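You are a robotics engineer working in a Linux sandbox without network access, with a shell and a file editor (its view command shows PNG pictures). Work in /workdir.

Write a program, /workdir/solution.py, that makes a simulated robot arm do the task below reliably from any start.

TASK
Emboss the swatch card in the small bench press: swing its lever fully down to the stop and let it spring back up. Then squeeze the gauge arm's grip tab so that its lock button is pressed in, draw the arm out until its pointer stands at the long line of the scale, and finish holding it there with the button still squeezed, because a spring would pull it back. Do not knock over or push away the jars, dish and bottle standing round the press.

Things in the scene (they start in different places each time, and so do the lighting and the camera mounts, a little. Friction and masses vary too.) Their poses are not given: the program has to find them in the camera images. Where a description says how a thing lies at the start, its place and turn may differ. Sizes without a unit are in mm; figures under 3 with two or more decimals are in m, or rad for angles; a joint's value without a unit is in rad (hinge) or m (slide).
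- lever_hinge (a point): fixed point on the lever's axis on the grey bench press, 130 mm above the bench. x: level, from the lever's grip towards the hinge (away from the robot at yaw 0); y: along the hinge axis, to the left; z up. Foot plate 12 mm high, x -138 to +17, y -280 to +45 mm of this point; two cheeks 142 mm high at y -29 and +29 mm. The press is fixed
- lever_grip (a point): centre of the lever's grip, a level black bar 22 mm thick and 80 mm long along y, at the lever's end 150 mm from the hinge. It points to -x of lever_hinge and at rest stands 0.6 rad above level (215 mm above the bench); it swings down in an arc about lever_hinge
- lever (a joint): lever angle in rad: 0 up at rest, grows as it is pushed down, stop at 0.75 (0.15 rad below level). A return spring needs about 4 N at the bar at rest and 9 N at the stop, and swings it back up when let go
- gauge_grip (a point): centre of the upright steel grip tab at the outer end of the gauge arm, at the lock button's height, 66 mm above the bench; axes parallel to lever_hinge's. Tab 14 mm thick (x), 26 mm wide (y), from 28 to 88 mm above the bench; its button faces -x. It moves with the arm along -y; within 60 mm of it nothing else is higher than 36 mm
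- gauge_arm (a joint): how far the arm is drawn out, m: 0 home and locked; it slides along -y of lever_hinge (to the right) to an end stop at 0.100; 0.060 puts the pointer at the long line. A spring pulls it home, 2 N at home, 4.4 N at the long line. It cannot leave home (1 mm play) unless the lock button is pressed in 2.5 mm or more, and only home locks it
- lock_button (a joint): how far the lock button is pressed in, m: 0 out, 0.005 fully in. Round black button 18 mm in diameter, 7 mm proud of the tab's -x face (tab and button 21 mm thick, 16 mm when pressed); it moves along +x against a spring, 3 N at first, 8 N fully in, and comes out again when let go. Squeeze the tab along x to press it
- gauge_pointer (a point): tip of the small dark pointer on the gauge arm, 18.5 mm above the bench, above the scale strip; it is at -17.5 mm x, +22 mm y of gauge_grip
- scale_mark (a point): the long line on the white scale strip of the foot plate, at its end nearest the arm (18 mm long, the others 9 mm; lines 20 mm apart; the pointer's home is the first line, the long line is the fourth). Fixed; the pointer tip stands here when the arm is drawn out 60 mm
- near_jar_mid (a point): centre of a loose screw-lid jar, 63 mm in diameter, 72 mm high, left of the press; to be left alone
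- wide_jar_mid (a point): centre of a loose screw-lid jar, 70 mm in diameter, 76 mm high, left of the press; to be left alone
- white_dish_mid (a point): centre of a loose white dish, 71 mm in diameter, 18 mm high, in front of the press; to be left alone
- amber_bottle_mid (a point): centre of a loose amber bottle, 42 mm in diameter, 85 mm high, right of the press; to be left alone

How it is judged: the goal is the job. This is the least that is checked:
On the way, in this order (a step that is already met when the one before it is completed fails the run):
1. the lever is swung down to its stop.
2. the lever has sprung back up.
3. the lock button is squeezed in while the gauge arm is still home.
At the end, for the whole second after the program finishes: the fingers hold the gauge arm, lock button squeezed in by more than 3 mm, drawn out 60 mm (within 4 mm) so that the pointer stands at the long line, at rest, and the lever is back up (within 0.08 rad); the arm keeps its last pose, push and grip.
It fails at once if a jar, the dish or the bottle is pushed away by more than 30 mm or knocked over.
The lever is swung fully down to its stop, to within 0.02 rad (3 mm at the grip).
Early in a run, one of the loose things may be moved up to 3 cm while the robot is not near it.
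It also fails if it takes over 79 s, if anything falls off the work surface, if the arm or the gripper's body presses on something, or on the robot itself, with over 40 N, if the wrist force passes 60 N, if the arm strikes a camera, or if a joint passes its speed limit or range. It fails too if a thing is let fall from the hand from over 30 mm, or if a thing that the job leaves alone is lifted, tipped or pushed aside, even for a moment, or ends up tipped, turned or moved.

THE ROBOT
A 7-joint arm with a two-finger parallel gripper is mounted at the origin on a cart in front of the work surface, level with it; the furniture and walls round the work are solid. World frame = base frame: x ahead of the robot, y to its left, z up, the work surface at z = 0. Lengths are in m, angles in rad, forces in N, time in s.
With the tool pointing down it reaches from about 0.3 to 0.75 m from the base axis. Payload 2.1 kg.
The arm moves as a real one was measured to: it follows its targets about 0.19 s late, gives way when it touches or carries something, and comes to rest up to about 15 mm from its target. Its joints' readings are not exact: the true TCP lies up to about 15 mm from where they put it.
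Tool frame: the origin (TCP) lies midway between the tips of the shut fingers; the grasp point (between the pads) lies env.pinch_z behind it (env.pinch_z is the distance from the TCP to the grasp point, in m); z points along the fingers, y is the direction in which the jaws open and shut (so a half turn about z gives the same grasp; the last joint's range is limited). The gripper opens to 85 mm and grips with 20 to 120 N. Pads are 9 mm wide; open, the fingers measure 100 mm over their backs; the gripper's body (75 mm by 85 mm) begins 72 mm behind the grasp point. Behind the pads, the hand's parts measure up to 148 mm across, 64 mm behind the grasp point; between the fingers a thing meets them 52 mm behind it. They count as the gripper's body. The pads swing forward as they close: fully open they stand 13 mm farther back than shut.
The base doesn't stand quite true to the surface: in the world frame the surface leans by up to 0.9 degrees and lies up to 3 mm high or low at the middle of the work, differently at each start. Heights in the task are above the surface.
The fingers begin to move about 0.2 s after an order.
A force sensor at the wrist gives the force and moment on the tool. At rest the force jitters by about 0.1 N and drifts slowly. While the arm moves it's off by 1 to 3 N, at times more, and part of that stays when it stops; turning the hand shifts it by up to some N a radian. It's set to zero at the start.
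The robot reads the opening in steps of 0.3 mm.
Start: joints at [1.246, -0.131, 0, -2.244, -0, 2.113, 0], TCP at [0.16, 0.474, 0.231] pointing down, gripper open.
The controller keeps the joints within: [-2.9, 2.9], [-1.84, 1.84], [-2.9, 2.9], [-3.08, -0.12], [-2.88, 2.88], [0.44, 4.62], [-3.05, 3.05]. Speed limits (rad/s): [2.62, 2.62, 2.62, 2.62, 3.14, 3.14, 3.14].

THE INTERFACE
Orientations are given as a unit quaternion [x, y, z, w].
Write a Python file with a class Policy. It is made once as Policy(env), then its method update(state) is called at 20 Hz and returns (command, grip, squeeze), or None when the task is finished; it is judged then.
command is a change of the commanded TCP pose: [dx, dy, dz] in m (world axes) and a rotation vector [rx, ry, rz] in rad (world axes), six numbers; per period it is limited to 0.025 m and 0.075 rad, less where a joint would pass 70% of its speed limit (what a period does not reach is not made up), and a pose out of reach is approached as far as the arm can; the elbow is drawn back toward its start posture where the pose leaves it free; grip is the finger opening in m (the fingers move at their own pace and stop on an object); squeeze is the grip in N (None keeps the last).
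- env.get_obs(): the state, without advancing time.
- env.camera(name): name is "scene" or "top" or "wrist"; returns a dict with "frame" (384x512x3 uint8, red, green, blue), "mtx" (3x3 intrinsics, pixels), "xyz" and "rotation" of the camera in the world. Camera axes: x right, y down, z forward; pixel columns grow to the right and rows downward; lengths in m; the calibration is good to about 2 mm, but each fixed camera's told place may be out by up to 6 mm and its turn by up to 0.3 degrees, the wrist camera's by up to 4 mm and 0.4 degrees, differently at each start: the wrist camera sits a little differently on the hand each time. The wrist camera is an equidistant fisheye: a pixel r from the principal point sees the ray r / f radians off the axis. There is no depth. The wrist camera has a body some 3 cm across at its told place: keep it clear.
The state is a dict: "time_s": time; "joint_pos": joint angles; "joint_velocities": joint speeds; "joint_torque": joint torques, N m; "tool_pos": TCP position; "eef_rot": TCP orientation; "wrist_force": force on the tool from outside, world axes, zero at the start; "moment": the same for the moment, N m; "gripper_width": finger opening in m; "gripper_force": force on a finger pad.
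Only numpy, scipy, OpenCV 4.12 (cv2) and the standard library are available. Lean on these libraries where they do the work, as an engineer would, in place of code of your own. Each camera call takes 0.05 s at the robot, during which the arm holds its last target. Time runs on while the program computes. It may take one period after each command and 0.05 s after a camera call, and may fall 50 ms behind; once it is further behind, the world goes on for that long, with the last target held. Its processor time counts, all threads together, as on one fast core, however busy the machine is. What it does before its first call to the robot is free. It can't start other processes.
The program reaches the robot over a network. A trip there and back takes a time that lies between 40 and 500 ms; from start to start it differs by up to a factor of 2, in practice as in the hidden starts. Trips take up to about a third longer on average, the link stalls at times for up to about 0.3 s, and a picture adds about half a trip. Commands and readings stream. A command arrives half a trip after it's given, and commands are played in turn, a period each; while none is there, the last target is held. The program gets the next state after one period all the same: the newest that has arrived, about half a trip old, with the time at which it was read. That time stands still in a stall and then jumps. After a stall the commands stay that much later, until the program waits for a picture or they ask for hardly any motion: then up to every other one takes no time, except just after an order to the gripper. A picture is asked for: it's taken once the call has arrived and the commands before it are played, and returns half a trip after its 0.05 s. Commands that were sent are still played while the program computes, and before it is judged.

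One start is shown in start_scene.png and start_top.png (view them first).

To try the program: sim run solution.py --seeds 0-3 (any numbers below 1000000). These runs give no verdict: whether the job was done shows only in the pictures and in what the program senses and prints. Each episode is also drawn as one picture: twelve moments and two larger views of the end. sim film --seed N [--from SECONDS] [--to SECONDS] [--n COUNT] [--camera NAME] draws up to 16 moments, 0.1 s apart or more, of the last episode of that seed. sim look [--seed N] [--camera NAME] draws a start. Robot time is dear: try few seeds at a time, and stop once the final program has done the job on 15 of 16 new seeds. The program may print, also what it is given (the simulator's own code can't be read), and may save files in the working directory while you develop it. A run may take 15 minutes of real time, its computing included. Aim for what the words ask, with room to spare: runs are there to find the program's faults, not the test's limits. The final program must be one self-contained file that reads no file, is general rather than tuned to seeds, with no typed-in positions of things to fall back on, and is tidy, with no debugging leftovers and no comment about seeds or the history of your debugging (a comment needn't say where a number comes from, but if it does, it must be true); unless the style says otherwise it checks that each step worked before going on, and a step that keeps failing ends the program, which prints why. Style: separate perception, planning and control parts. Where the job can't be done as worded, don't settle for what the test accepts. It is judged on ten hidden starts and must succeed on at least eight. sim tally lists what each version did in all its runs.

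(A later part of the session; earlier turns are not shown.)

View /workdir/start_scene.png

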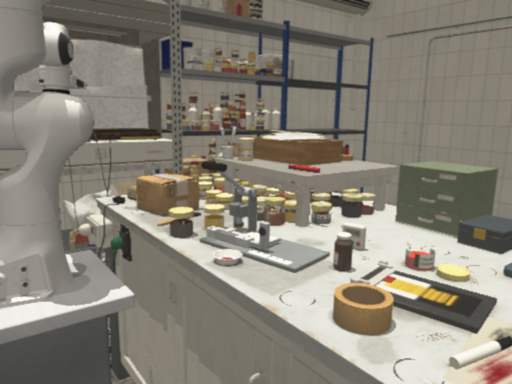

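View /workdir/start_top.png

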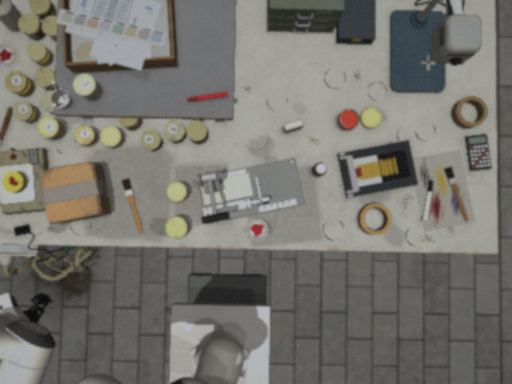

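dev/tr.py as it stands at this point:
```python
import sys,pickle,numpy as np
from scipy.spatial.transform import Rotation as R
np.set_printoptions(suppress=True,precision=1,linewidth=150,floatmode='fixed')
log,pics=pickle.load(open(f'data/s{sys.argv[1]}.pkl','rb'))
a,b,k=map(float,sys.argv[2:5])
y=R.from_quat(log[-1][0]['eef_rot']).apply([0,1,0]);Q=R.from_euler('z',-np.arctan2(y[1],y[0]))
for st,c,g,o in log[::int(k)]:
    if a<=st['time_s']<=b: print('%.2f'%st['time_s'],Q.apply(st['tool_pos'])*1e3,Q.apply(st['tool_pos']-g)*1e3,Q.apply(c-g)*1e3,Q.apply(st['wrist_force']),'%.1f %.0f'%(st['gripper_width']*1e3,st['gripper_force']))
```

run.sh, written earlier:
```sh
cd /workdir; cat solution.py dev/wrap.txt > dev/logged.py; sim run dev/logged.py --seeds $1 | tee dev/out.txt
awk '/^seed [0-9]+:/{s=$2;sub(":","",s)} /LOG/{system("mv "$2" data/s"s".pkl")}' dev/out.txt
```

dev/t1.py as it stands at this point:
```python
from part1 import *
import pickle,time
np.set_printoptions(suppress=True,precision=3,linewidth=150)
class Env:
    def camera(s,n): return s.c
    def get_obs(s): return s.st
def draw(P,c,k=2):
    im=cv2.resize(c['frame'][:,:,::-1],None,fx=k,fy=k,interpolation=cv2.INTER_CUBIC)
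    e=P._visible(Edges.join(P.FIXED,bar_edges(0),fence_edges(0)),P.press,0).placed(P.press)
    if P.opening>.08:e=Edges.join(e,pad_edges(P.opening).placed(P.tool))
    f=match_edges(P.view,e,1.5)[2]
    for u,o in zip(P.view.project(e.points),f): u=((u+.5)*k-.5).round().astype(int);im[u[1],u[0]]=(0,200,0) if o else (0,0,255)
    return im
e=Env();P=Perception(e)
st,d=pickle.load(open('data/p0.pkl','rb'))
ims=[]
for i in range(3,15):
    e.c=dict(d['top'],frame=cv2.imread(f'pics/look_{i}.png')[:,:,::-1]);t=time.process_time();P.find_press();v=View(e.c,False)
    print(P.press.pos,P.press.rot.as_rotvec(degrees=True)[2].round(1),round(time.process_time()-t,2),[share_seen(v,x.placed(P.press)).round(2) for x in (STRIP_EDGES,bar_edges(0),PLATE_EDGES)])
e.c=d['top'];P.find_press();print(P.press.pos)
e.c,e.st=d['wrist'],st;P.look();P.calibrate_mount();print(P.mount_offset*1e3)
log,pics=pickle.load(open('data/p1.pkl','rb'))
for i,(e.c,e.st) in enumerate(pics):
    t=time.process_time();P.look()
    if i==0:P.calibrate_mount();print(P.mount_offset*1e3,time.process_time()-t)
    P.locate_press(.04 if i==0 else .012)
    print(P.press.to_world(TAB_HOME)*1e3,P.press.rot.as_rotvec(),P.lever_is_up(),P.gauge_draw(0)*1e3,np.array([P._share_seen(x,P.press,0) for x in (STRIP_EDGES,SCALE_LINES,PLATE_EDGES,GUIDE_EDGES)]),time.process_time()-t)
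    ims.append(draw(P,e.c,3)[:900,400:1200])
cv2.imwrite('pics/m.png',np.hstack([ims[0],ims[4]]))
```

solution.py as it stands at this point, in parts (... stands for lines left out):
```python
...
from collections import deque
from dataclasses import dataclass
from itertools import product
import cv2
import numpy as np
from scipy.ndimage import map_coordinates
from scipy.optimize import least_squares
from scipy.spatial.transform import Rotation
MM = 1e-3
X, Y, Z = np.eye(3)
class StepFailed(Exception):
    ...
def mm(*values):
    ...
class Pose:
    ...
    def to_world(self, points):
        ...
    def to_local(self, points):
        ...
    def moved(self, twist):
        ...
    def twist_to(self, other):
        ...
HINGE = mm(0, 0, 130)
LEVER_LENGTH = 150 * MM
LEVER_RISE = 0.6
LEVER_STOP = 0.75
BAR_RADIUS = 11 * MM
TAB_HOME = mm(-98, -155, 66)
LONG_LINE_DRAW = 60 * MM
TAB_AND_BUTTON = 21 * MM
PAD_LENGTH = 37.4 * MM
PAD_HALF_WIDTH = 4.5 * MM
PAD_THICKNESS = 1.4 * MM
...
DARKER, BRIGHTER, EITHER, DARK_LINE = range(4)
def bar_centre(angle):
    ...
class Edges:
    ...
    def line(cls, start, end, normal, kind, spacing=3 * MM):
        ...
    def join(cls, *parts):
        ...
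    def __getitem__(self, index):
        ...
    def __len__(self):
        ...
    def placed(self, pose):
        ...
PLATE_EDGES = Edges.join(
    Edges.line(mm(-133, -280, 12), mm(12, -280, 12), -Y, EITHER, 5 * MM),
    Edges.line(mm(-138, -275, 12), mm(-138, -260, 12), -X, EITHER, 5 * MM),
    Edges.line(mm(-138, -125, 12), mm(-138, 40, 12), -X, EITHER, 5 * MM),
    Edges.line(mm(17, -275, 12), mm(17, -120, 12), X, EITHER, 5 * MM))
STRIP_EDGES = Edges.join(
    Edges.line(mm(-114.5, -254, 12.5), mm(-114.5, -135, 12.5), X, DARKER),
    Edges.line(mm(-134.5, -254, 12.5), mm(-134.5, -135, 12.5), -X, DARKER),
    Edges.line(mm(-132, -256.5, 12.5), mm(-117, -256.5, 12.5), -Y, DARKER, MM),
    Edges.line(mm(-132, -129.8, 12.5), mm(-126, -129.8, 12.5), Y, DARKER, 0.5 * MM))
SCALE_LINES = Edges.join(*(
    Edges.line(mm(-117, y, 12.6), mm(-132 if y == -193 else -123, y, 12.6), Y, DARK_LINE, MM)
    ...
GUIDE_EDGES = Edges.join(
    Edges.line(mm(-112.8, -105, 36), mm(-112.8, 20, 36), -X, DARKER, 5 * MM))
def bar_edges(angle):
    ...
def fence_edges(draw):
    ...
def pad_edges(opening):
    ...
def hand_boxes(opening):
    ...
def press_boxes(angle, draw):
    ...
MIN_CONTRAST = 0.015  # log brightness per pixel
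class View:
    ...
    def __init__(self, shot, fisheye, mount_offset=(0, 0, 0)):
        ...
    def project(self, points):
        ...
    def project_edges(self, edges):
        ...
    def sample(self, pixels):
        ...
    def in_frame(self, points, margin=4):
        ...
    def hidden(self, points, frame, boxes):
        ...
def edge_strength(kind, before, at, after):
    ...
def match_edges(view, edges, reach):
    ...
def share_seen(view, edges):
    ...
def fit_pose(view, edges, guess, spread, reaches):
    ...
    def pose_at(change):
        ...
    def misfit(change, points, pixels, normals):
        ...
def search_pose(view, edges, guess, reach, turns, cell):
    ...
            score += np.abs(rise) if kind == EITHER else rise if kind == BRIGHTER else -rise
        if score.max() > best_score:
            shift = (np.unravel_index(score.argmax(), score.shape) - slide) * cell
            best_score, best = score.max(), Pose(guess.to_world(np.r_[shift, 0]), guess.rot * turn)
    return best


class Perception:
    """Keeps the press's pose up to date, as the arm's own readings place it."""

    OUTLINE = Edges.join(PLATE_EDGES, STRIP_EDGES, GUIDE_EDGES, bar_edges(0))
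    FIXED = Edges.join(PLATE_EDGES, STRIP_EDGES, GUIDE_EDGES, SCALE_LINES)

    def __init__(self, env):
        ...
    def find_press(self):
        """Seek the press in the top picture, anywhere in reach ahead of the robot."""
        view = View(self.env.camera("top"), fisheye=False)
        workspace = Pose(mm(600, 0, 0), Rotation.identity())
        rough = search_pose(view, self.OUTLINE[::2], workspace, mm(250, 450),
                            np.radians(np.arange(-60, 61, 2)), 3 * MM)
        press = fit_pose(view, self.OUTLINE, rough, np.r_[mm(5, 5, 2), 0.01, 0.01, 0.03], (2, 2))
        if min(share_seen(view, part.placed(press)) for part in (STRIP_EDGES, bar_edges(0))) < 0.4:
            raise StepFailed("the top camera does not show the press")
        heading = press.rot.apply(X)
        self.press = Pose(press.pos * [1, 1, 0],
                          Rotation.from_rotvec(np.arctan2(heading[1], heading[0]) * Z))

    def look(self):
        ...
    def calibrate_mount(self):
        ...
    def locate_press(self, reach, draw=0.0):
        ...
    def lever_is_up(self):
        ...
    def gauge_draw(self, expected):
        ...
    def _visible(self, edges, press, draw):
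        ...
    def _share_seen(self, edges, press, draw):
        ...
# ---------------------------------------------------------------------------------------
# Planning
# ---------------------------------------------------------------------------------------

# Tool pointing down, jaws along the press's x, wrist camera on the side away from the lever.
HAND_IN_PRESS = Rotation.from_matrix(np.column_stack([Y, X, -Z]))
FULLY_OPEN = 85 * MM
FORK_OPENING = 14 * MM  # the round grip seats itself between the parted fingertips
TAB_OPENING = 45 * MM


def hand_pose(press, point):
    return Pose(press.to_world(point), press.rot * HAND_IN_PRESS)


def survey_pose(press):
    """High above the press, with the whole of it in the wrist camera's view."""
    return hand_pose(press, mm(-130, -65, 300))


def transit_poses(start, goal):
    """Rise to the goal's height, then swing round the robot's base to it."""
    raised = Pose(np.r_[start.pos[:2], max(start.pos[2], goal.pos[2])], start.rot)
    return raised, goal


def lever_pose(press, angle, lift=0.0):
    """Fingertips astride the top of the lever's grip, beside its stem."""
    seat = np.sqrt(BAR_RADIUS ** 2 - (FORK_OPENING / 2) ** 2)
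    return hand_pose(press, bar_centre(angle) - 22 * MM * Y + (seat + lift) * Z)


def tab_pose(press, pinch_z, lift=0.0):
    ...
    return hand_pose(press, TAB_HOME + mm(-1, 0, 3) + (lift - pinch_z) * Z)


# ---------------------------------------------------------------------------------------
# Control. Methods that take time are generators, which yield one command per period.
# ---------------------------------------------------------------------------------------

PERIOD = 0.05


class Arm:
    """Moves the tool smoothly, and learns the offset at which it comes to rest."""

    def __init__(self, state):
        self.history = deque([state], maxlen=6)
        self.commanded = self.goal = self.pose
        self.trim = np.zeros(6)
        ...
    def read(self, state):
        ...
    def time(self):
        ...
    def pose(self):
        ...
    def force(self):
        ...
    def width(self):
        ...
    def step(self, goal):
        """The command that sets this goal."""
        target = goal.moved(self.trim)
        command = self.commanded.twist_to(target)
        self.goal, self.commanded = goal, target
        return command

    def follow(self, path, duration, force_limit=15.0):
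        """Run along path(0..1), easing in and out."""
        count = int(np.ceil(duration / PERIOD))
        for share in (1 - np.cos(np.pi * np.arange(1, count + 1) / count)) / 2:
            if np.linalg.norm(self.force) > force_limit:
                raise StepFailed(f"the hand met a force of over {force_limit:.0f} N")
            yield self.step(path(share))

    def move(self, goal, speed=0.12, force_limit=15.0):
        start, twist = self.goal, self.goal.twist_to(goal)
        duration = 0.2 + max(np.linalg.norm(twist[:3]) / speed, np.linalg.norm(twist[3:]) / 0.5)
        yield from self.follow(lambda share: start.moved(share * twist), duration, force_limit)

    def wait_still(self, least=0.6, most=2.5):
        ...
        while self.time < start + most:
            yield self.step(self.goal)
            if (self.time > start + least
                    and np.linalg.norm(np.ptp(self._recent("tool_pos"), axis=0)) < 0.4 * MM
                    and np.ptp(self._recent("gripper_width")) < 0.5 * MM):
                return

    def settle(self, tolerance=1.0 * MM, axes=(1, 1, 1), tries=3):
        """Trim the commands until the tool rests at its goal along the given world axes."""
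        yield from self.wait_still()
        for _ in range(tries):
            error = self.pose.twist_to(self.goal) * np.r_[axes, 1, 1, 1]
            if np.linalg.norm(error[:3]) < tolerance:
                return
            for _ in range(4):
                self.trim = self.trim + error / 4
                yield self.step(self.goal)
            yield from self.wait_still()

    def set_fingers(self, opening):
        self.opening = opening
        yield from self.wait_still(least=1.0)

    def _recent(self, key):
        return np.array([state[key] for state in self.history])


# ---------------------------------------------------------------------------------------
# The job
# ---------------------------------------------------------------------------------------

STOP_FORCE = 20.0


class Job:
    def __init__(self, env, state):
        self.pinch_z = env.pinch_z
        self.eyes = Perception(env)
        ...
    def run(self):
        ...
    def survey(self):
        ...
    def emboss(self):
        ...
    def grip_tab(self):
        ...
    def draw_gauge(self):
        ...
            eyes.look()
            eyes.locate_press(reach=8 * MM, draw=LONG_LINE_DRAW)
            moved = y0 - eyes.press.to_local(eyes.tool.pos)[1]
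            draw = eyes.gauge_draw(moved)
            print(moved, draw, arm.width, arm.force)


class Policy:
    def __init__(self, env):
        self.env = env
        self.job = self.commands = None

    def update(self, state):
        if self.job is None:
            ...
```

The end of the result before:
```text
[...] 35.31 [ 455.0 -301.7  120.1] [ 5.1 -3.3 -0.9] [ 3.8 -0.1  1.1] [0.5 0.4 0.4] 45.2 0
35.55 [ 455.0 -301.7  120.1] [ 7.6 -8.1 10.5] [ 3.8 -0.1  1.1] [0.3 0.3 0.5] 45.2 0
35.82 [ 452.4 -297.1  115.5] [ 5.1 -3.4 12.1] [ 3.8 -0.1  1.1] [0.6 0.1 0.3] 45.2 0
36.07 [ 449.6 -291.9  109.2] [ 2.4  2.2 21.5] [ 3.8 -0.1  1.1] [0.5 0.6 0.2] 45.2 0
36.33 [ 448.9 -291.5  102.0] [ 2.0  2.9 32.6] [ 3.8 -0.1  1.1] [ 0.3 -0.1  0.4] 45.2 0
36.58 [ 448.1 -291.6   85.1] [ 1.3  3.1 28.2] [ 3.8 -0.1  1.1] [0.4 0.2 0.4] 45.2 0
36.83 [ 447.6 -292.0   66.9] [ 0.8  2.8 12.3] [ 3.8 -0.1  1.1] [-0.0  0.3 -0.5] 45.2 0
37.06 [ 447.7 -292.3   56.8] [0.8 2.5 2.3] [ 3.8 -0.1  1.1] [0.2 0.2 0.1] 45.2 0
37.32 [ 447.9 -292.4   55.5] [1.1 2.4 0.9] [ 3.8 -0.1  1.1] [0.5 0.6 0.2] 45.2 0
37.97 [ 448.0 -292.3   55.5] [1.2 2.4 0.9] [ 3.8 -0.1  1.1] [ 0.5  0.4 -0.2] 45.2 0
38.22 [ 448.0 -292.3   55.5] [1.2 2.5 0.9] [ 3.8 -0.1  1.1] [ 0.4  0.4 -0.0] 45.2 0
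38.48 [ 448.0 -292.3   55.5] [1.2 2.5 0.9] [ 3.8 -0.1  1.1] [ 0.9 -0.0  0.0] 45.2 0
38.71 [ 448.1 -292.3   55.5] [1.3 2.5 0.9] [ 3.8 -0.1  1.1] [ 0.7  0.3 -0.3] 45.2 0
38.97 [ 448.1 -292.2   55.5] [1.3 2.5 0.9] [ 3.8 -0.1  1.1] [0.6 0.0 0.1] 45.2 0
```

```bash
cd /workdir; cat > dev/show.py <<'E'
import sys,pickle,numpy as np,cv2
ims=[]
for a in sys.argv[1:]:
    s,i=a.split(':');log,pics=pickle.load(open(f'data/s{s}.pkl','rb'))
    im=cv2.resize(pics[int(i)][1]['frame'][10:310,90:390,::-1],None,fx=1.8,fy=1.8,interpolation=cv2.INTER_CUBIC);cv2.putText(im,a,(5,20),0,.7,(0,0,255),2);ims.append(im)
while len(ims)%3:ims.append(ims[0]*0)
cv2.imwrite('pics/m.png',np.vstack([np.hstack(ims[i:i+3]) for i in range(0,len(ims),3)]))
E
python3 dev/show.py 1:{1,2,3,4,5,6}
```

View /workdir/pics/m.png

View /workdir/pics/film_3_1.png

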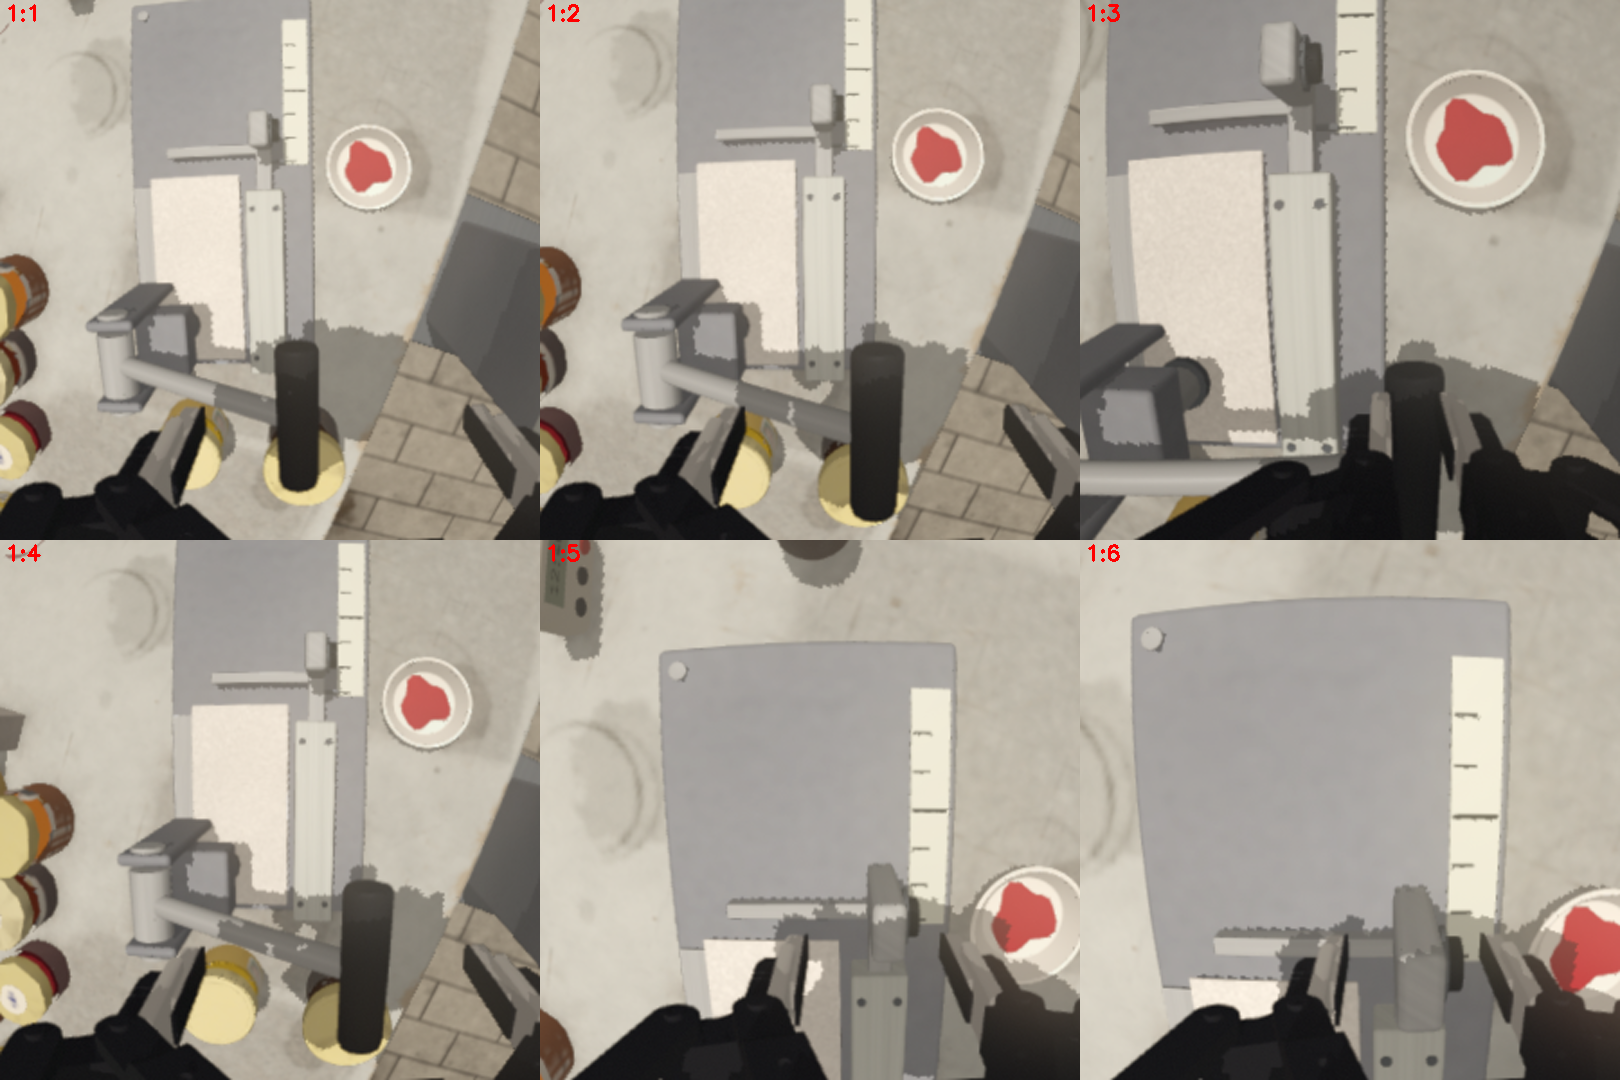

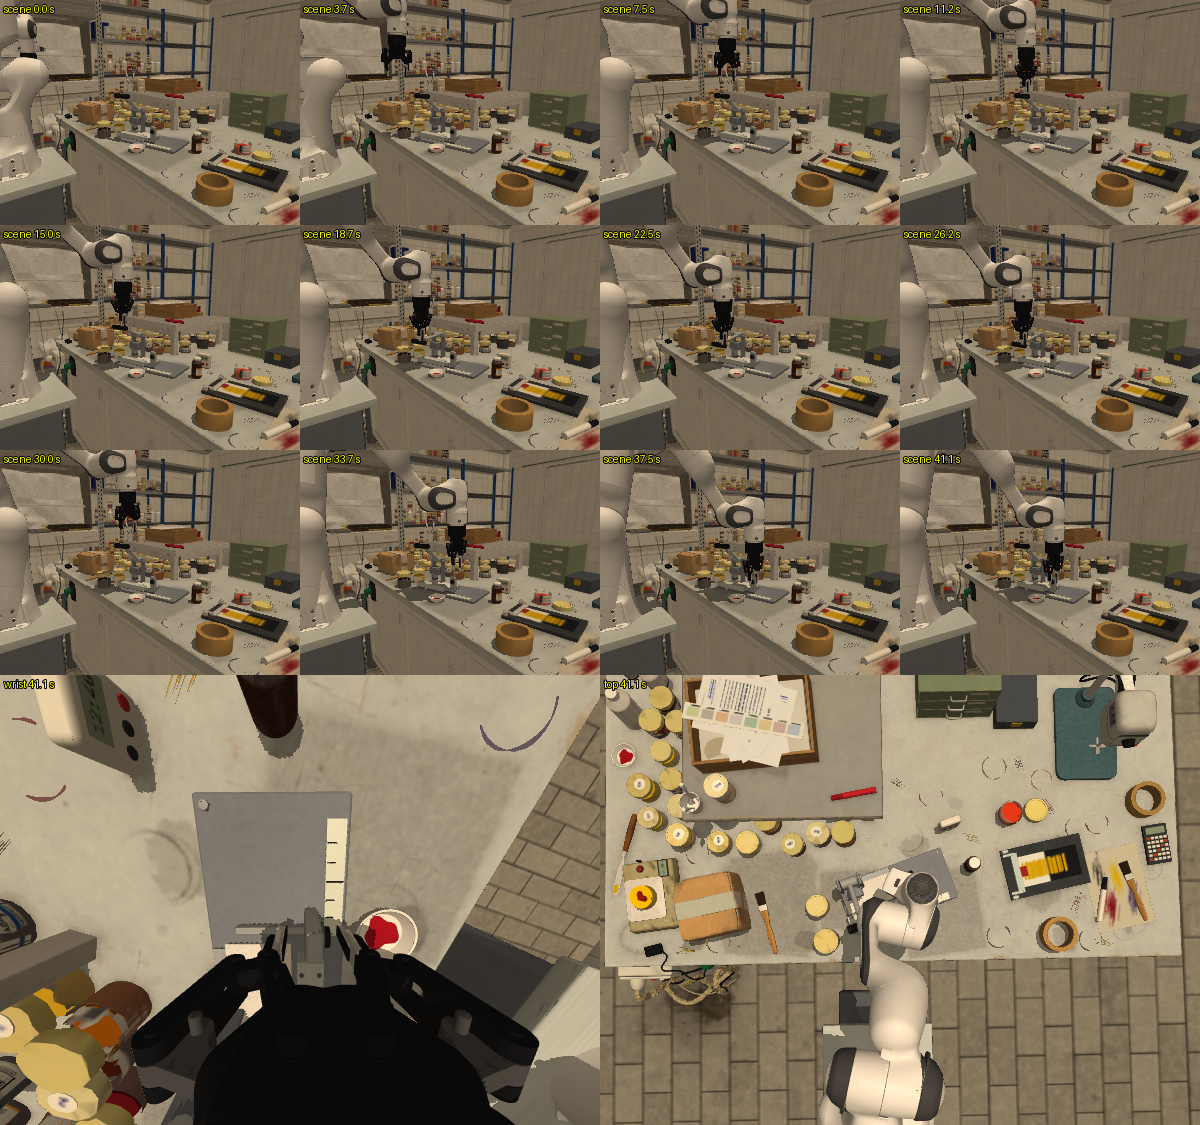

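```bash
cd /workdir; python3 - <<'E'
s=open('solution.py').read()
a=s.index('STOP_FORCE = 20.0'); b=s.index('class Policy:')
s=s[:a]+'''ATTEMPTS = 3
STOP_FORCE = 18.0  # twice what the lever's spring needs at the stop
DRAW_TOLERANCE = 0.8 * MM


class Job:
    """Runs the steps in order, checking each and repeating one that did not work."""

    def __init__(self, env, state):
        self.pinch_z = env.pinch_z
        self.eyes = Perception(env)
        self.arm = Arm(state)

    def run(self):
        yield from self.attempt(self.survey, self.arm.wait_still)
        yield from self.attempt(self.emboss, self.leave_lever)
        yield from self.go_to_tab()
        yield from self.attempt(self.set_gauge, self.leave_tab)

    @staticmethod
    def attempt(step, recover):
        for attempts_left in reversed(range(ATTEMPTS)):
            try:
                return (yield from step())
            except StepFailed as failure:
                print(f"{step.__name__} failed: {failure}.")
                yield from recover()
                if not attempts_left:
                    raise

    def survey(self):
        """Find the press from above, go there and find it again with the wrist camera."""
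        arm, eyes = self.arm, self.eyes
        eyes.find_press()
        for pose in transit_poses(arm.goal, survey_pose(eyes.press)):
            yield from arm.move(pose, speed=0.2)
        yield from arm.settle(tries=1)
        eyes.look()
        eyes.calibrate_mount()
        eyes.locate_press(reach=40 * MM)

    def emboss(self):
        """Push the lever to its stop, then yield to its spring until it is back up."""
        arm, eyes = self.arm, self.eyes
        press = eyes.press
        arm.opening = FORK_OPENING
        yield from arm.move(lever_pose(press, 0, lift=18 * MM))
        yield from arm.wait_still()
        press = self.relocate(reach=10 * MM)
        yield from arm.move(lever_pose(press, 0, lift=10 * MM))
        yield from arm.settle(tolerance=2 * MM)

        unloaded = arm.force
        yield from arm.move(lever_pose(press, 0), speed=0.03)
        yield from arm.follow(lambda share: lever_pose(press, LEVER_STOP * share), 3.0, WORK_FORCE)
        yield from arm.push(-Z, unloaded, STOP_FORCE, travel=45 * MM)
        gap = arm.pose.pos[2] - lever_pose(press, LEVER_STOP).pos[2]
        if abs(gap) > 10 * MM:
            raise StepFailed(f"the hand was stopped {gap / MM:+.0f} mm from the lever's stop")
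        print(f"Lever at its stop: {arm.force[2] - unloaded[2]:.0f} N, "
              f"{gap / MM:+.1f} mm from the expected height.")

        yield from arm.move(lever_pose(press, LEVER_STOP), 0.05, force_limit=np.inf)
        yield from arm.follow(lambda share: lever_pose(press, LEVER_STOP * (1 - share)), 1.6, np.inf)
        yield from self.leave_lever()
        if not eyes.lever_is_up():
            raise StepFailed("the lever has not sprung back up")

    def leave_lever(self):
        """Rise clear of the lever and look at the press from above."""
        arm = self.arm
        raised, above = transit_poses(arm.goal, survey_pose(self.eyes.press))
        yield from arm.move(raised, force_limit=WORK_FORCE)
        arm.opening = FULLY_OPEN
        yield from arm.move(above)
        yield from arm.wait_still()
        self.relocate(reach=15 * MM)

    def go_to_tab(self):
        """Pass the end of the lever's grip, then come down above the tab."""
        arm = self.arm
        arm.opening = TAB_OPENING
        above = tab_pose(self.eyes.press, self.pinch_z, lift=TAB_CLEARANCE)
        yield from arm.move(at_height(above, arm.goal.pos[2]))
        yield from arm.move(above)

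    def set_gauge(self):
        yield from self.squeeze_tab()
        yield from self.draw_gauge()

    def squeeze_tab(self):
        """Lower the fingers round the tab and press the lock button in."""
        arm = self.arm
        yield from arm.settle(tolerance=3 * MM, tries=1)
        press = self.relocate(reach=20 * MM)
        yield from arm.move(tab_pose(press, self.pinch_z, lift=TAB_CLEARANCE - 10 * MM))
        yield from arm.move(tab_pose(press, self.pinch_z), speed=0.06)
        yield from arm.wait_still()
        press = self.relocate()
        yield from arm.move(tab_pose(press, self.pinch_z))
        yield from arm.settle(tolerance=1.5 * MM)
        yield from arm.set_fingers(0.0)
        self.check_squeeze()

    def draw_gauge(self):
        """Draw the gauge arm out until the camera shows it at the long line."""
        arm, eyes = self.arm, self.eyes
        home = self.relocate().to_local(eyes.tool.pos)
        draw = eyes.gauge_draw(0.0)
        print("home", draw, home, arm.width)
        for _ in range(8):
            pull = (draw - LONG_LINE_DRAW) * eyes.press.rot.apply(Y)
            yield from arm.move(Pose(arm.goal.pos + pull, arm.goal.rot), 0.03, WORK_FORCE)
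            yield from arm.wait_still(least=0.8)
            self.check_squeeze()
            hand = self.relocate(draw=LONG_LINE_DRAW).to_local(eyes.tool.pos)
            draw = eyes.gauge_draw(expected=home[1] - hand[1])
            print("draw", round(draw / MM, 2), ((hand - home) / MM).round(1), arm.force.round(1))
            if abs(draw - LONG_LINE_DRAW) < DRAW_TOLERANCE:
                print(f"Holding the gauge arm at {draw / MM:.1f} mm, "
                      f"fingers {arm.width / MM:.1f} mm apart.")
                return
        raise StepFailed(f"the gauge arm stays at {draw / MM:.1f} mm")

    def leave_tab(self):
        """Ease the gauge arm home, let go of it and rise above the tab."""
        arm, press = self.arm, self.eyes.press
        if arm.opening == 0:
            yield from arm.move(tab_pose(press, self.pinch_z), 0.05, WORK_FORCE)
        yield from arm.set_fingers(TAB_OPENING)
        for pose in transit_poses(arm.goal, tab_pose(press, self.pinch_z, lift=TAB_CLEARANCE)):
            yield from arm.move(pose, force_limit=WORK_FORCE)

    def check_squeeze(self):
        pressed = TAB_AND_BUTTON - self.arm.width
        if not 3.8 * MM < pressed < 6.5 * MM:
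            raise StepFailed(f"the fingers are {self.arm.width / MM:.1f} mm apart, "
                             "which is not the tab with its button pressed")

    def relocate(self, reach=8 * MM, draw=0.0):
        """Look again, since the error of the arm's readings changes from place to place."""
        self.eyes.look()
        self.eyes.locate_press(reach, draw)
        return self.eyes.press


'''+s[b:]
s=s.replace("if arm.opening == 0:","if TAB_AND_BUTTON / 2 < arm.width < TAB_AND_BUTTON:")
s=s.replace("FORK_OPENING = 14","FORK_OPENING = 16").replace("TAB_OPENING = 45 * MM\n","TAB_OPENING = 45 * MM\nTAB_CLEARANCE = 70 * MM\n")
a=s.index('def transit_poses'); b=s.index('def lever_pose')
s=s[:a]+'''def at_height(pose, height):
    return Pose(np.r_[pose.pos[:2], height], pose.rot)


def transit_poses(start, goal):
    """Rise to the goal's height, then go across to it."""
    return at_height(start, goal.pos[2]), goal


'''+s[b:]
s=s.replace("PERIOD = 0.05\n","PERIOD = 0.05\nFREE_FORCE = 12.0  # the most that a move through free air may meet\nWORK_FORCE = 35.0  # the most that a move in contact may meet\n").replace("force_limit=15.0","force_limit=FREE_FORCE")
s=s.replace("tolerance=1.0 * MM, axes=(1, 1, 1), tries=3","tolerance=1.0 * MM, tries=3").replace(" at its goal along the given world axes."," at its goal.").replace(" * np.r_[axes, 1, 1, 1]","")
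s=s.replace('''    def set_fingers(''','''    def push(self, direction, unloaded, force, travel, speed=0.012):
        """Creep along `direction` until something resists with `force`."""
        start = self.goal
        for distance in np.arange(0, travel, speed * PERIOD):
            yield self.step(Pose(start.pos + distance * direction, start.rot))
            if (unloaded - self.force) @ direction > force:
                yield from self.wait_still()
                return
        raise StepFailed("nothing firm resisted the push")

    def set_fingers(''')
s=s.replace('''        heading = press.rot.apply(X)
        self.press = Pose(press.pos * [1, 1, 0],
                          Rotation.from_rotvec(np.arctan2(heading[1], heading[0]) * Z))
''','''        self.press = levelled(press)
''').replace('''class Perception:''','''def levelled(press):
    """The press's pose stood upright about its tab."""
    heading = press.rot.apply(X)
    turn = Rotation.from_rotvec(np.arctan2(heading[1], heading[0]) * Z)
    return Pose(press.to_world(TAB_HOME) - turn.apply(TAB_HOME), turn)


class Perception:''')
open('solution.py','w').write(s)
E
bash dev/run.sh 1-3
```

```text
seed 1: ran (62.18 s, 1.36 s of it while the program computed)
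  peaks (forces smoothed over 0.04 s; joint_speed as a share of its limit): {'wrist_N': 23.63, 'joint_speed': 0.28}
  printed:
    Lever at its stop: 22 N, -1.1 mm from the expected height.
    set_gauge failed: the fingers are 13.9 mm apart, which is not the tab with its button pressed.
    set_gauge failed: the fingers are 13.9 mm apart, which is not the tab with its button pressed.
    set_gauge failed: the fingers are 13.9 mm apart, which is not the tab with its button pressed.
    Giving up: the fingers are 13.9 mm apart, which is not the tab with its button pressed.
    finished at 58.9
    LOG data/r_7b3672e4.pkl
seed 2: ran (62.24 s, 1.27 s of it while the program computed)
  peaks (forces smoothed over 0.04 s; joint_speed as a share of its limit): {'wrist_N': 24.27, 'joint_speed': 0.22}
  printed:
    Lever at its stop: 23 N, -4.5 mm from the expected height.
    set_gauge failed: the fingers are 13.6 mm apart, which is not the tab with its button pressed.
    set_gauge failed: the fingers are 13.6 mm apart, which is not the tab with its button pressed.
    set_gauge failed: the fingers are 13.6 mm apart, which is not the tab with its button pressed.
    Giving up: the fingers are 13.6 mm apart, which is not the tab with its button pressed.
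    finished at 59.0
    LOG data/r_78ec2d0b.pkl
seed 3: stopped at 79.00 s: out of time (79.0 s, 1.62 s of it while the program computed)
  peaks (forces smoothed over 0.04 s; joint_speed as a share of its limit): {'wrist_N': 24.1, 'joint_speed': 0.21}
  printed:
    Lever at its stop: 23 N, -4.1 mm from the expected height.
    emboss failed: the lever has not sprung back up.
    Lever at its stop: 21 N, -0.6 mm from the expected height.
    set_gauge failed: the fingers are 13.9 mm apart, which is not the tab with its button pressed.
    set_gauge failed: the fingers are 13.9 mm apart, which is not the tab with its button pressed.
    set_gauge failed: the fingers are 13.9 mm apart, which is not the tab with its button pressed.
    Giving up: the fingers are 13.9 mm apart, which is not the tab with its button pressed.
    finished at 77.3
seed 1 drawn, picture: /workdir/pics/film_6_1.png
seed 2 drawn, picture: /workdir/pics/film_6_2.png
seed 3 drawn, picture: /workdir/pics/film_6_3.png
3 run
```

```bash
cd /workdir; python3 dev/tr.py 1 30 40 1 | awk '$(NF-1)<45' | head -50; sim film --seed 1 --from 34 --to 38.5 --n 9 --camera wrist
```

```text
34.65 [ 449.4 -290.6   55.0] [0.8 0.4 0.4] [ 2.1 -1.9  0.6] [0.4 0.1 0.5] 44.5 0
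34.68 [ 449.4 -290.6   55.0] [0.8 0.4 0.4] [ 2.1 -1.9  0.6] [ 0.5  0.2 -0.0] 40.2 0
34.74 [ 449.4 -290.7   55.0] [0.8 0.4 0.4] [ 2.1 -1.9  0.6] [0.6 0.4 0.1] 31.5 0
34.80 [ 449.0 -290.7   54.9] [0.4 0.4 0.3] [ 2.1 -1.9  0.6] [-4.6  0.4  5.8] 22.9 3
34.84 [ 447.9 -290.8   54.7] [-0.7  0.3  0.1] [ 2.1 -1.9  0.6] [-6.7  0.9  7.5] 16.6 4
34.89 [ 448.1 -290.9   55.0] [-0.5  0.2  0.3] [ 2.1 -1.9  0.6] [-0.9  1.8  6.3] 13.9 53
34.95 [ 448.1 -290.8   55.0] [-0.5  0.2  0.4] [ 2.1 -1.9  0.6] [-0.9  1.1  3.9] 13.9 53
35.00 [ 448.1 -290.8   55.0] [-0.5  0.2  0.4] [ 2.1 -1.9  0.6] [-0.7  1.1  3.9] 13.9 53
35.04 [ 448.1 -290.8   55.0] [-0.5  0.2  0.4] [ 2.1 -1.9  0.6] [-0.6  1.5  3.4] 13.9 53
35.10 [ 448.1 -290.8   55.0] [-0.5  0.2  0.3] [ 2.1 -1.9  0.6] [-0.8  1.6  4.0] 13.9 53
35.15 [ 448.1 -290.9   55.0] [-0.5  0.2  0.4] [ 2.1 -1.9  0.6] [-0.4  1.4  3.7] 13.9 53
35.19 [ 448.1 -290.8   55.0] [-0.5  0.2  0.4] [ 2.1 -1.9  0.6] [-0.7  1.7  3.7] 13.9 53
35.23 [ 448.1 -290.8   55.0] [-0.5  0.2  0.3] [ 2.1 -1.9  0.6] [-0.5  1.6  3.7] 13.9 53
35.30 [ 448.1 -290.8   55.0] [-0.5  0.2  0.3] [ 2.1 -1.9  0.6] [-0.7  1.7  3.9] 13.9 53
35.34 [ 448.1 -290.8   55.0] [-0.5  0.2  0.3] [ 2.1 -1.9  0.6] [-0.7  1.5  3.8] 13.9 53
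35.40 [ 448.1 -290.8   55.0] [-0.5  0.2  0.4] [ 2.1 -1.9  0.6] [-0.8  1.6  3.8] 13.9 53
35.42 [ 448.1 -290.8   55.0] [-0.5  0.2  0.4] [ 2.1 -1.9  0.6] [-0.9  1.7  3.9] 13.9 53
35.50 [ 448.1 -290.8   55.0] [-0.5  0.2  0.4] [ 2.1 -1.9  0.6] [-0.8  1.3  3.8] 13.9 53
35.53 [ 448.1 -290.8   55.0] [-0.5  0.2  0.4] [ 2.1 -1.9  0.6] [-0.8  1.2  3.7] 13.9 53
35.60 [ 448.1 -290.8   55.0] [-0.5  0.2  0.4] [ 2.1 -1.9  0.6] [-0.6  1.5  4.0] 13.9 53
35.65 [ 448.1 -290.8   55.0] [-0.5  0.2  0.3] [ 2.1 -1.9  0.6] [-1.0  1.4  3.6] 13.9 53
35.69 [ 448.1 -290.8   55.0] [-0.5  0.2  0.3] [ 2.1 -1.9  0.6] [-0.8  1.7  3.8] 13.9 53
35.76 [ 448.1 -290.8   55.0] [-0.5  0.2  0.4] [ 2.1 -1.9  0.6] [-0.7  1.6  3.9] 13.9 53
35.80 [ 448.1 -290.8   55.0] [-0.5  0.3  0.3] [ 2.1 -1.9  0.6] [-0.8  1.8  3.8] 13.9 53
35.84 [ 448.1 -290.8   55.0] [-0.5  0.2  0.3] [ 2.1 -1.9  0.6] [-0.7  1.6  3.6] 13.9 53
35.89 [ 448.1 -290.8   55.0] [-0.5  0.2  0.3] [ 2.1 -1.9  0.6] [-0.9  1.7  4.0] 13.9 53
35.95 [ 448.1 -290.8   55.0] [-0.5  0.3  0.3] [ 2.1 -1.9  0.6] [-0.9  1.5  3.8] 13.9 53
36.00 [ 447.3 -290.8   54.6] [-1.3  0.3 -0.0] [ 2.1 -1.9  0.6] [-5.3  1.4  5.0] 19.9 3
36.05 [ 446.8 -290.8   54.4] [-1.8  0.3 -0.3] [ 2.1 -1.9  0.6] [0.7 0.0 0.3] 27.2 0
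36.10 [ 446.9 -290.7   54.4] [-1.7  0.4 -0.3] [ 2.1 -1.9  0.6] [0.6 0.6 0.5] 34.9 0
36.15 [ 446.9 -290.7   54.4] [-1.7  0.4 -0.3] [ 2.1 -1.9  0.6] [ 0.3  0.3 -0.0] 42.5 0
36.21 [ 446.9 -290.7   54.4] [-1.7  0.4 -0.3] [ 2.1 -1.9  0.6] [ 0.6  0.2 -0.1] 44.8 0
picture: /workdir/pics/part_0_1.png
```

View /workdir/pics/part_0_1.png

```bash
cd /workdir; cat solution.py > dev/exp.py; cat >> dev/exp.py <<'E'
def _run(self):
    arm,eyes=self.arm,self.eyes
    yield from self.survey()
    print(eyes.lever_is_up())
    yield from self.go_to_tab()
    arm.squeeze=20
    yield from self.squeeze_tab()
    for f in (20,35,50,80,40):
        arm.squeeze=f
        yield from arm.wait_still(); eyes.look(); print(f,arm.width,arm.history[-1]['gripper_force'])
    yield from self.draw_gauge()
    out=-eyes.press.rot.apply(Y)
    yield from arm.push(out,arm.force,7,0.07)
    self.relocate(draw=.1); print('end stop',eyes.gauge_draw(.1),arm.force)
Job.run=_run; Job.check_squeeze=lambda s:None
E
cat dev/wrap.txt >> dev/exp.py; sim run dev/exp.py --seeds 3 | tee dev/out.txt; mv $(awk '/LOG/{print $2}' dev/out.txt) data/s3.pkl
```

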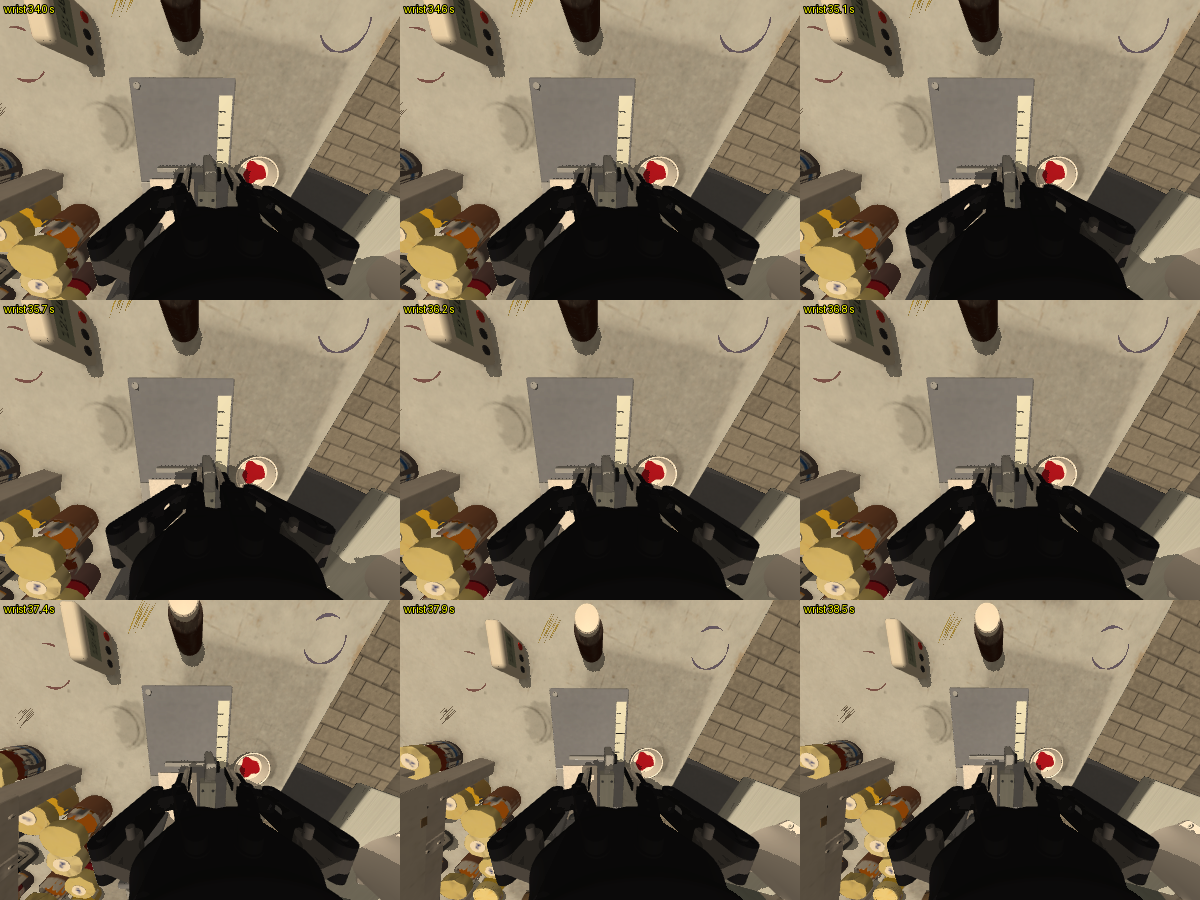

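```text
seed 3: ran (24.67 s, 0.88 s of it while the program computed)
  peaks (forces smoothed over 0.04 s; joint_speed as a share of its limit): {'wrist_N': 9.97, 'joint_speed': 0.21}
  printed:
    False
    20 0.015271999999999999 21.635891497135162
    35 0.014276 41.483834269456565
    50 0.013944 52.20178604969988
    80 0.012616 85.5366636486724
    40 0.012616 85.54996507242322
    Giving up: the gauge arm's fence is hidden.
    finished at 20.8
    LOG data/r_78b69477.pkl
seed 3 drawn, picture: /workdir/pics/film_7_3.png
1 run
```

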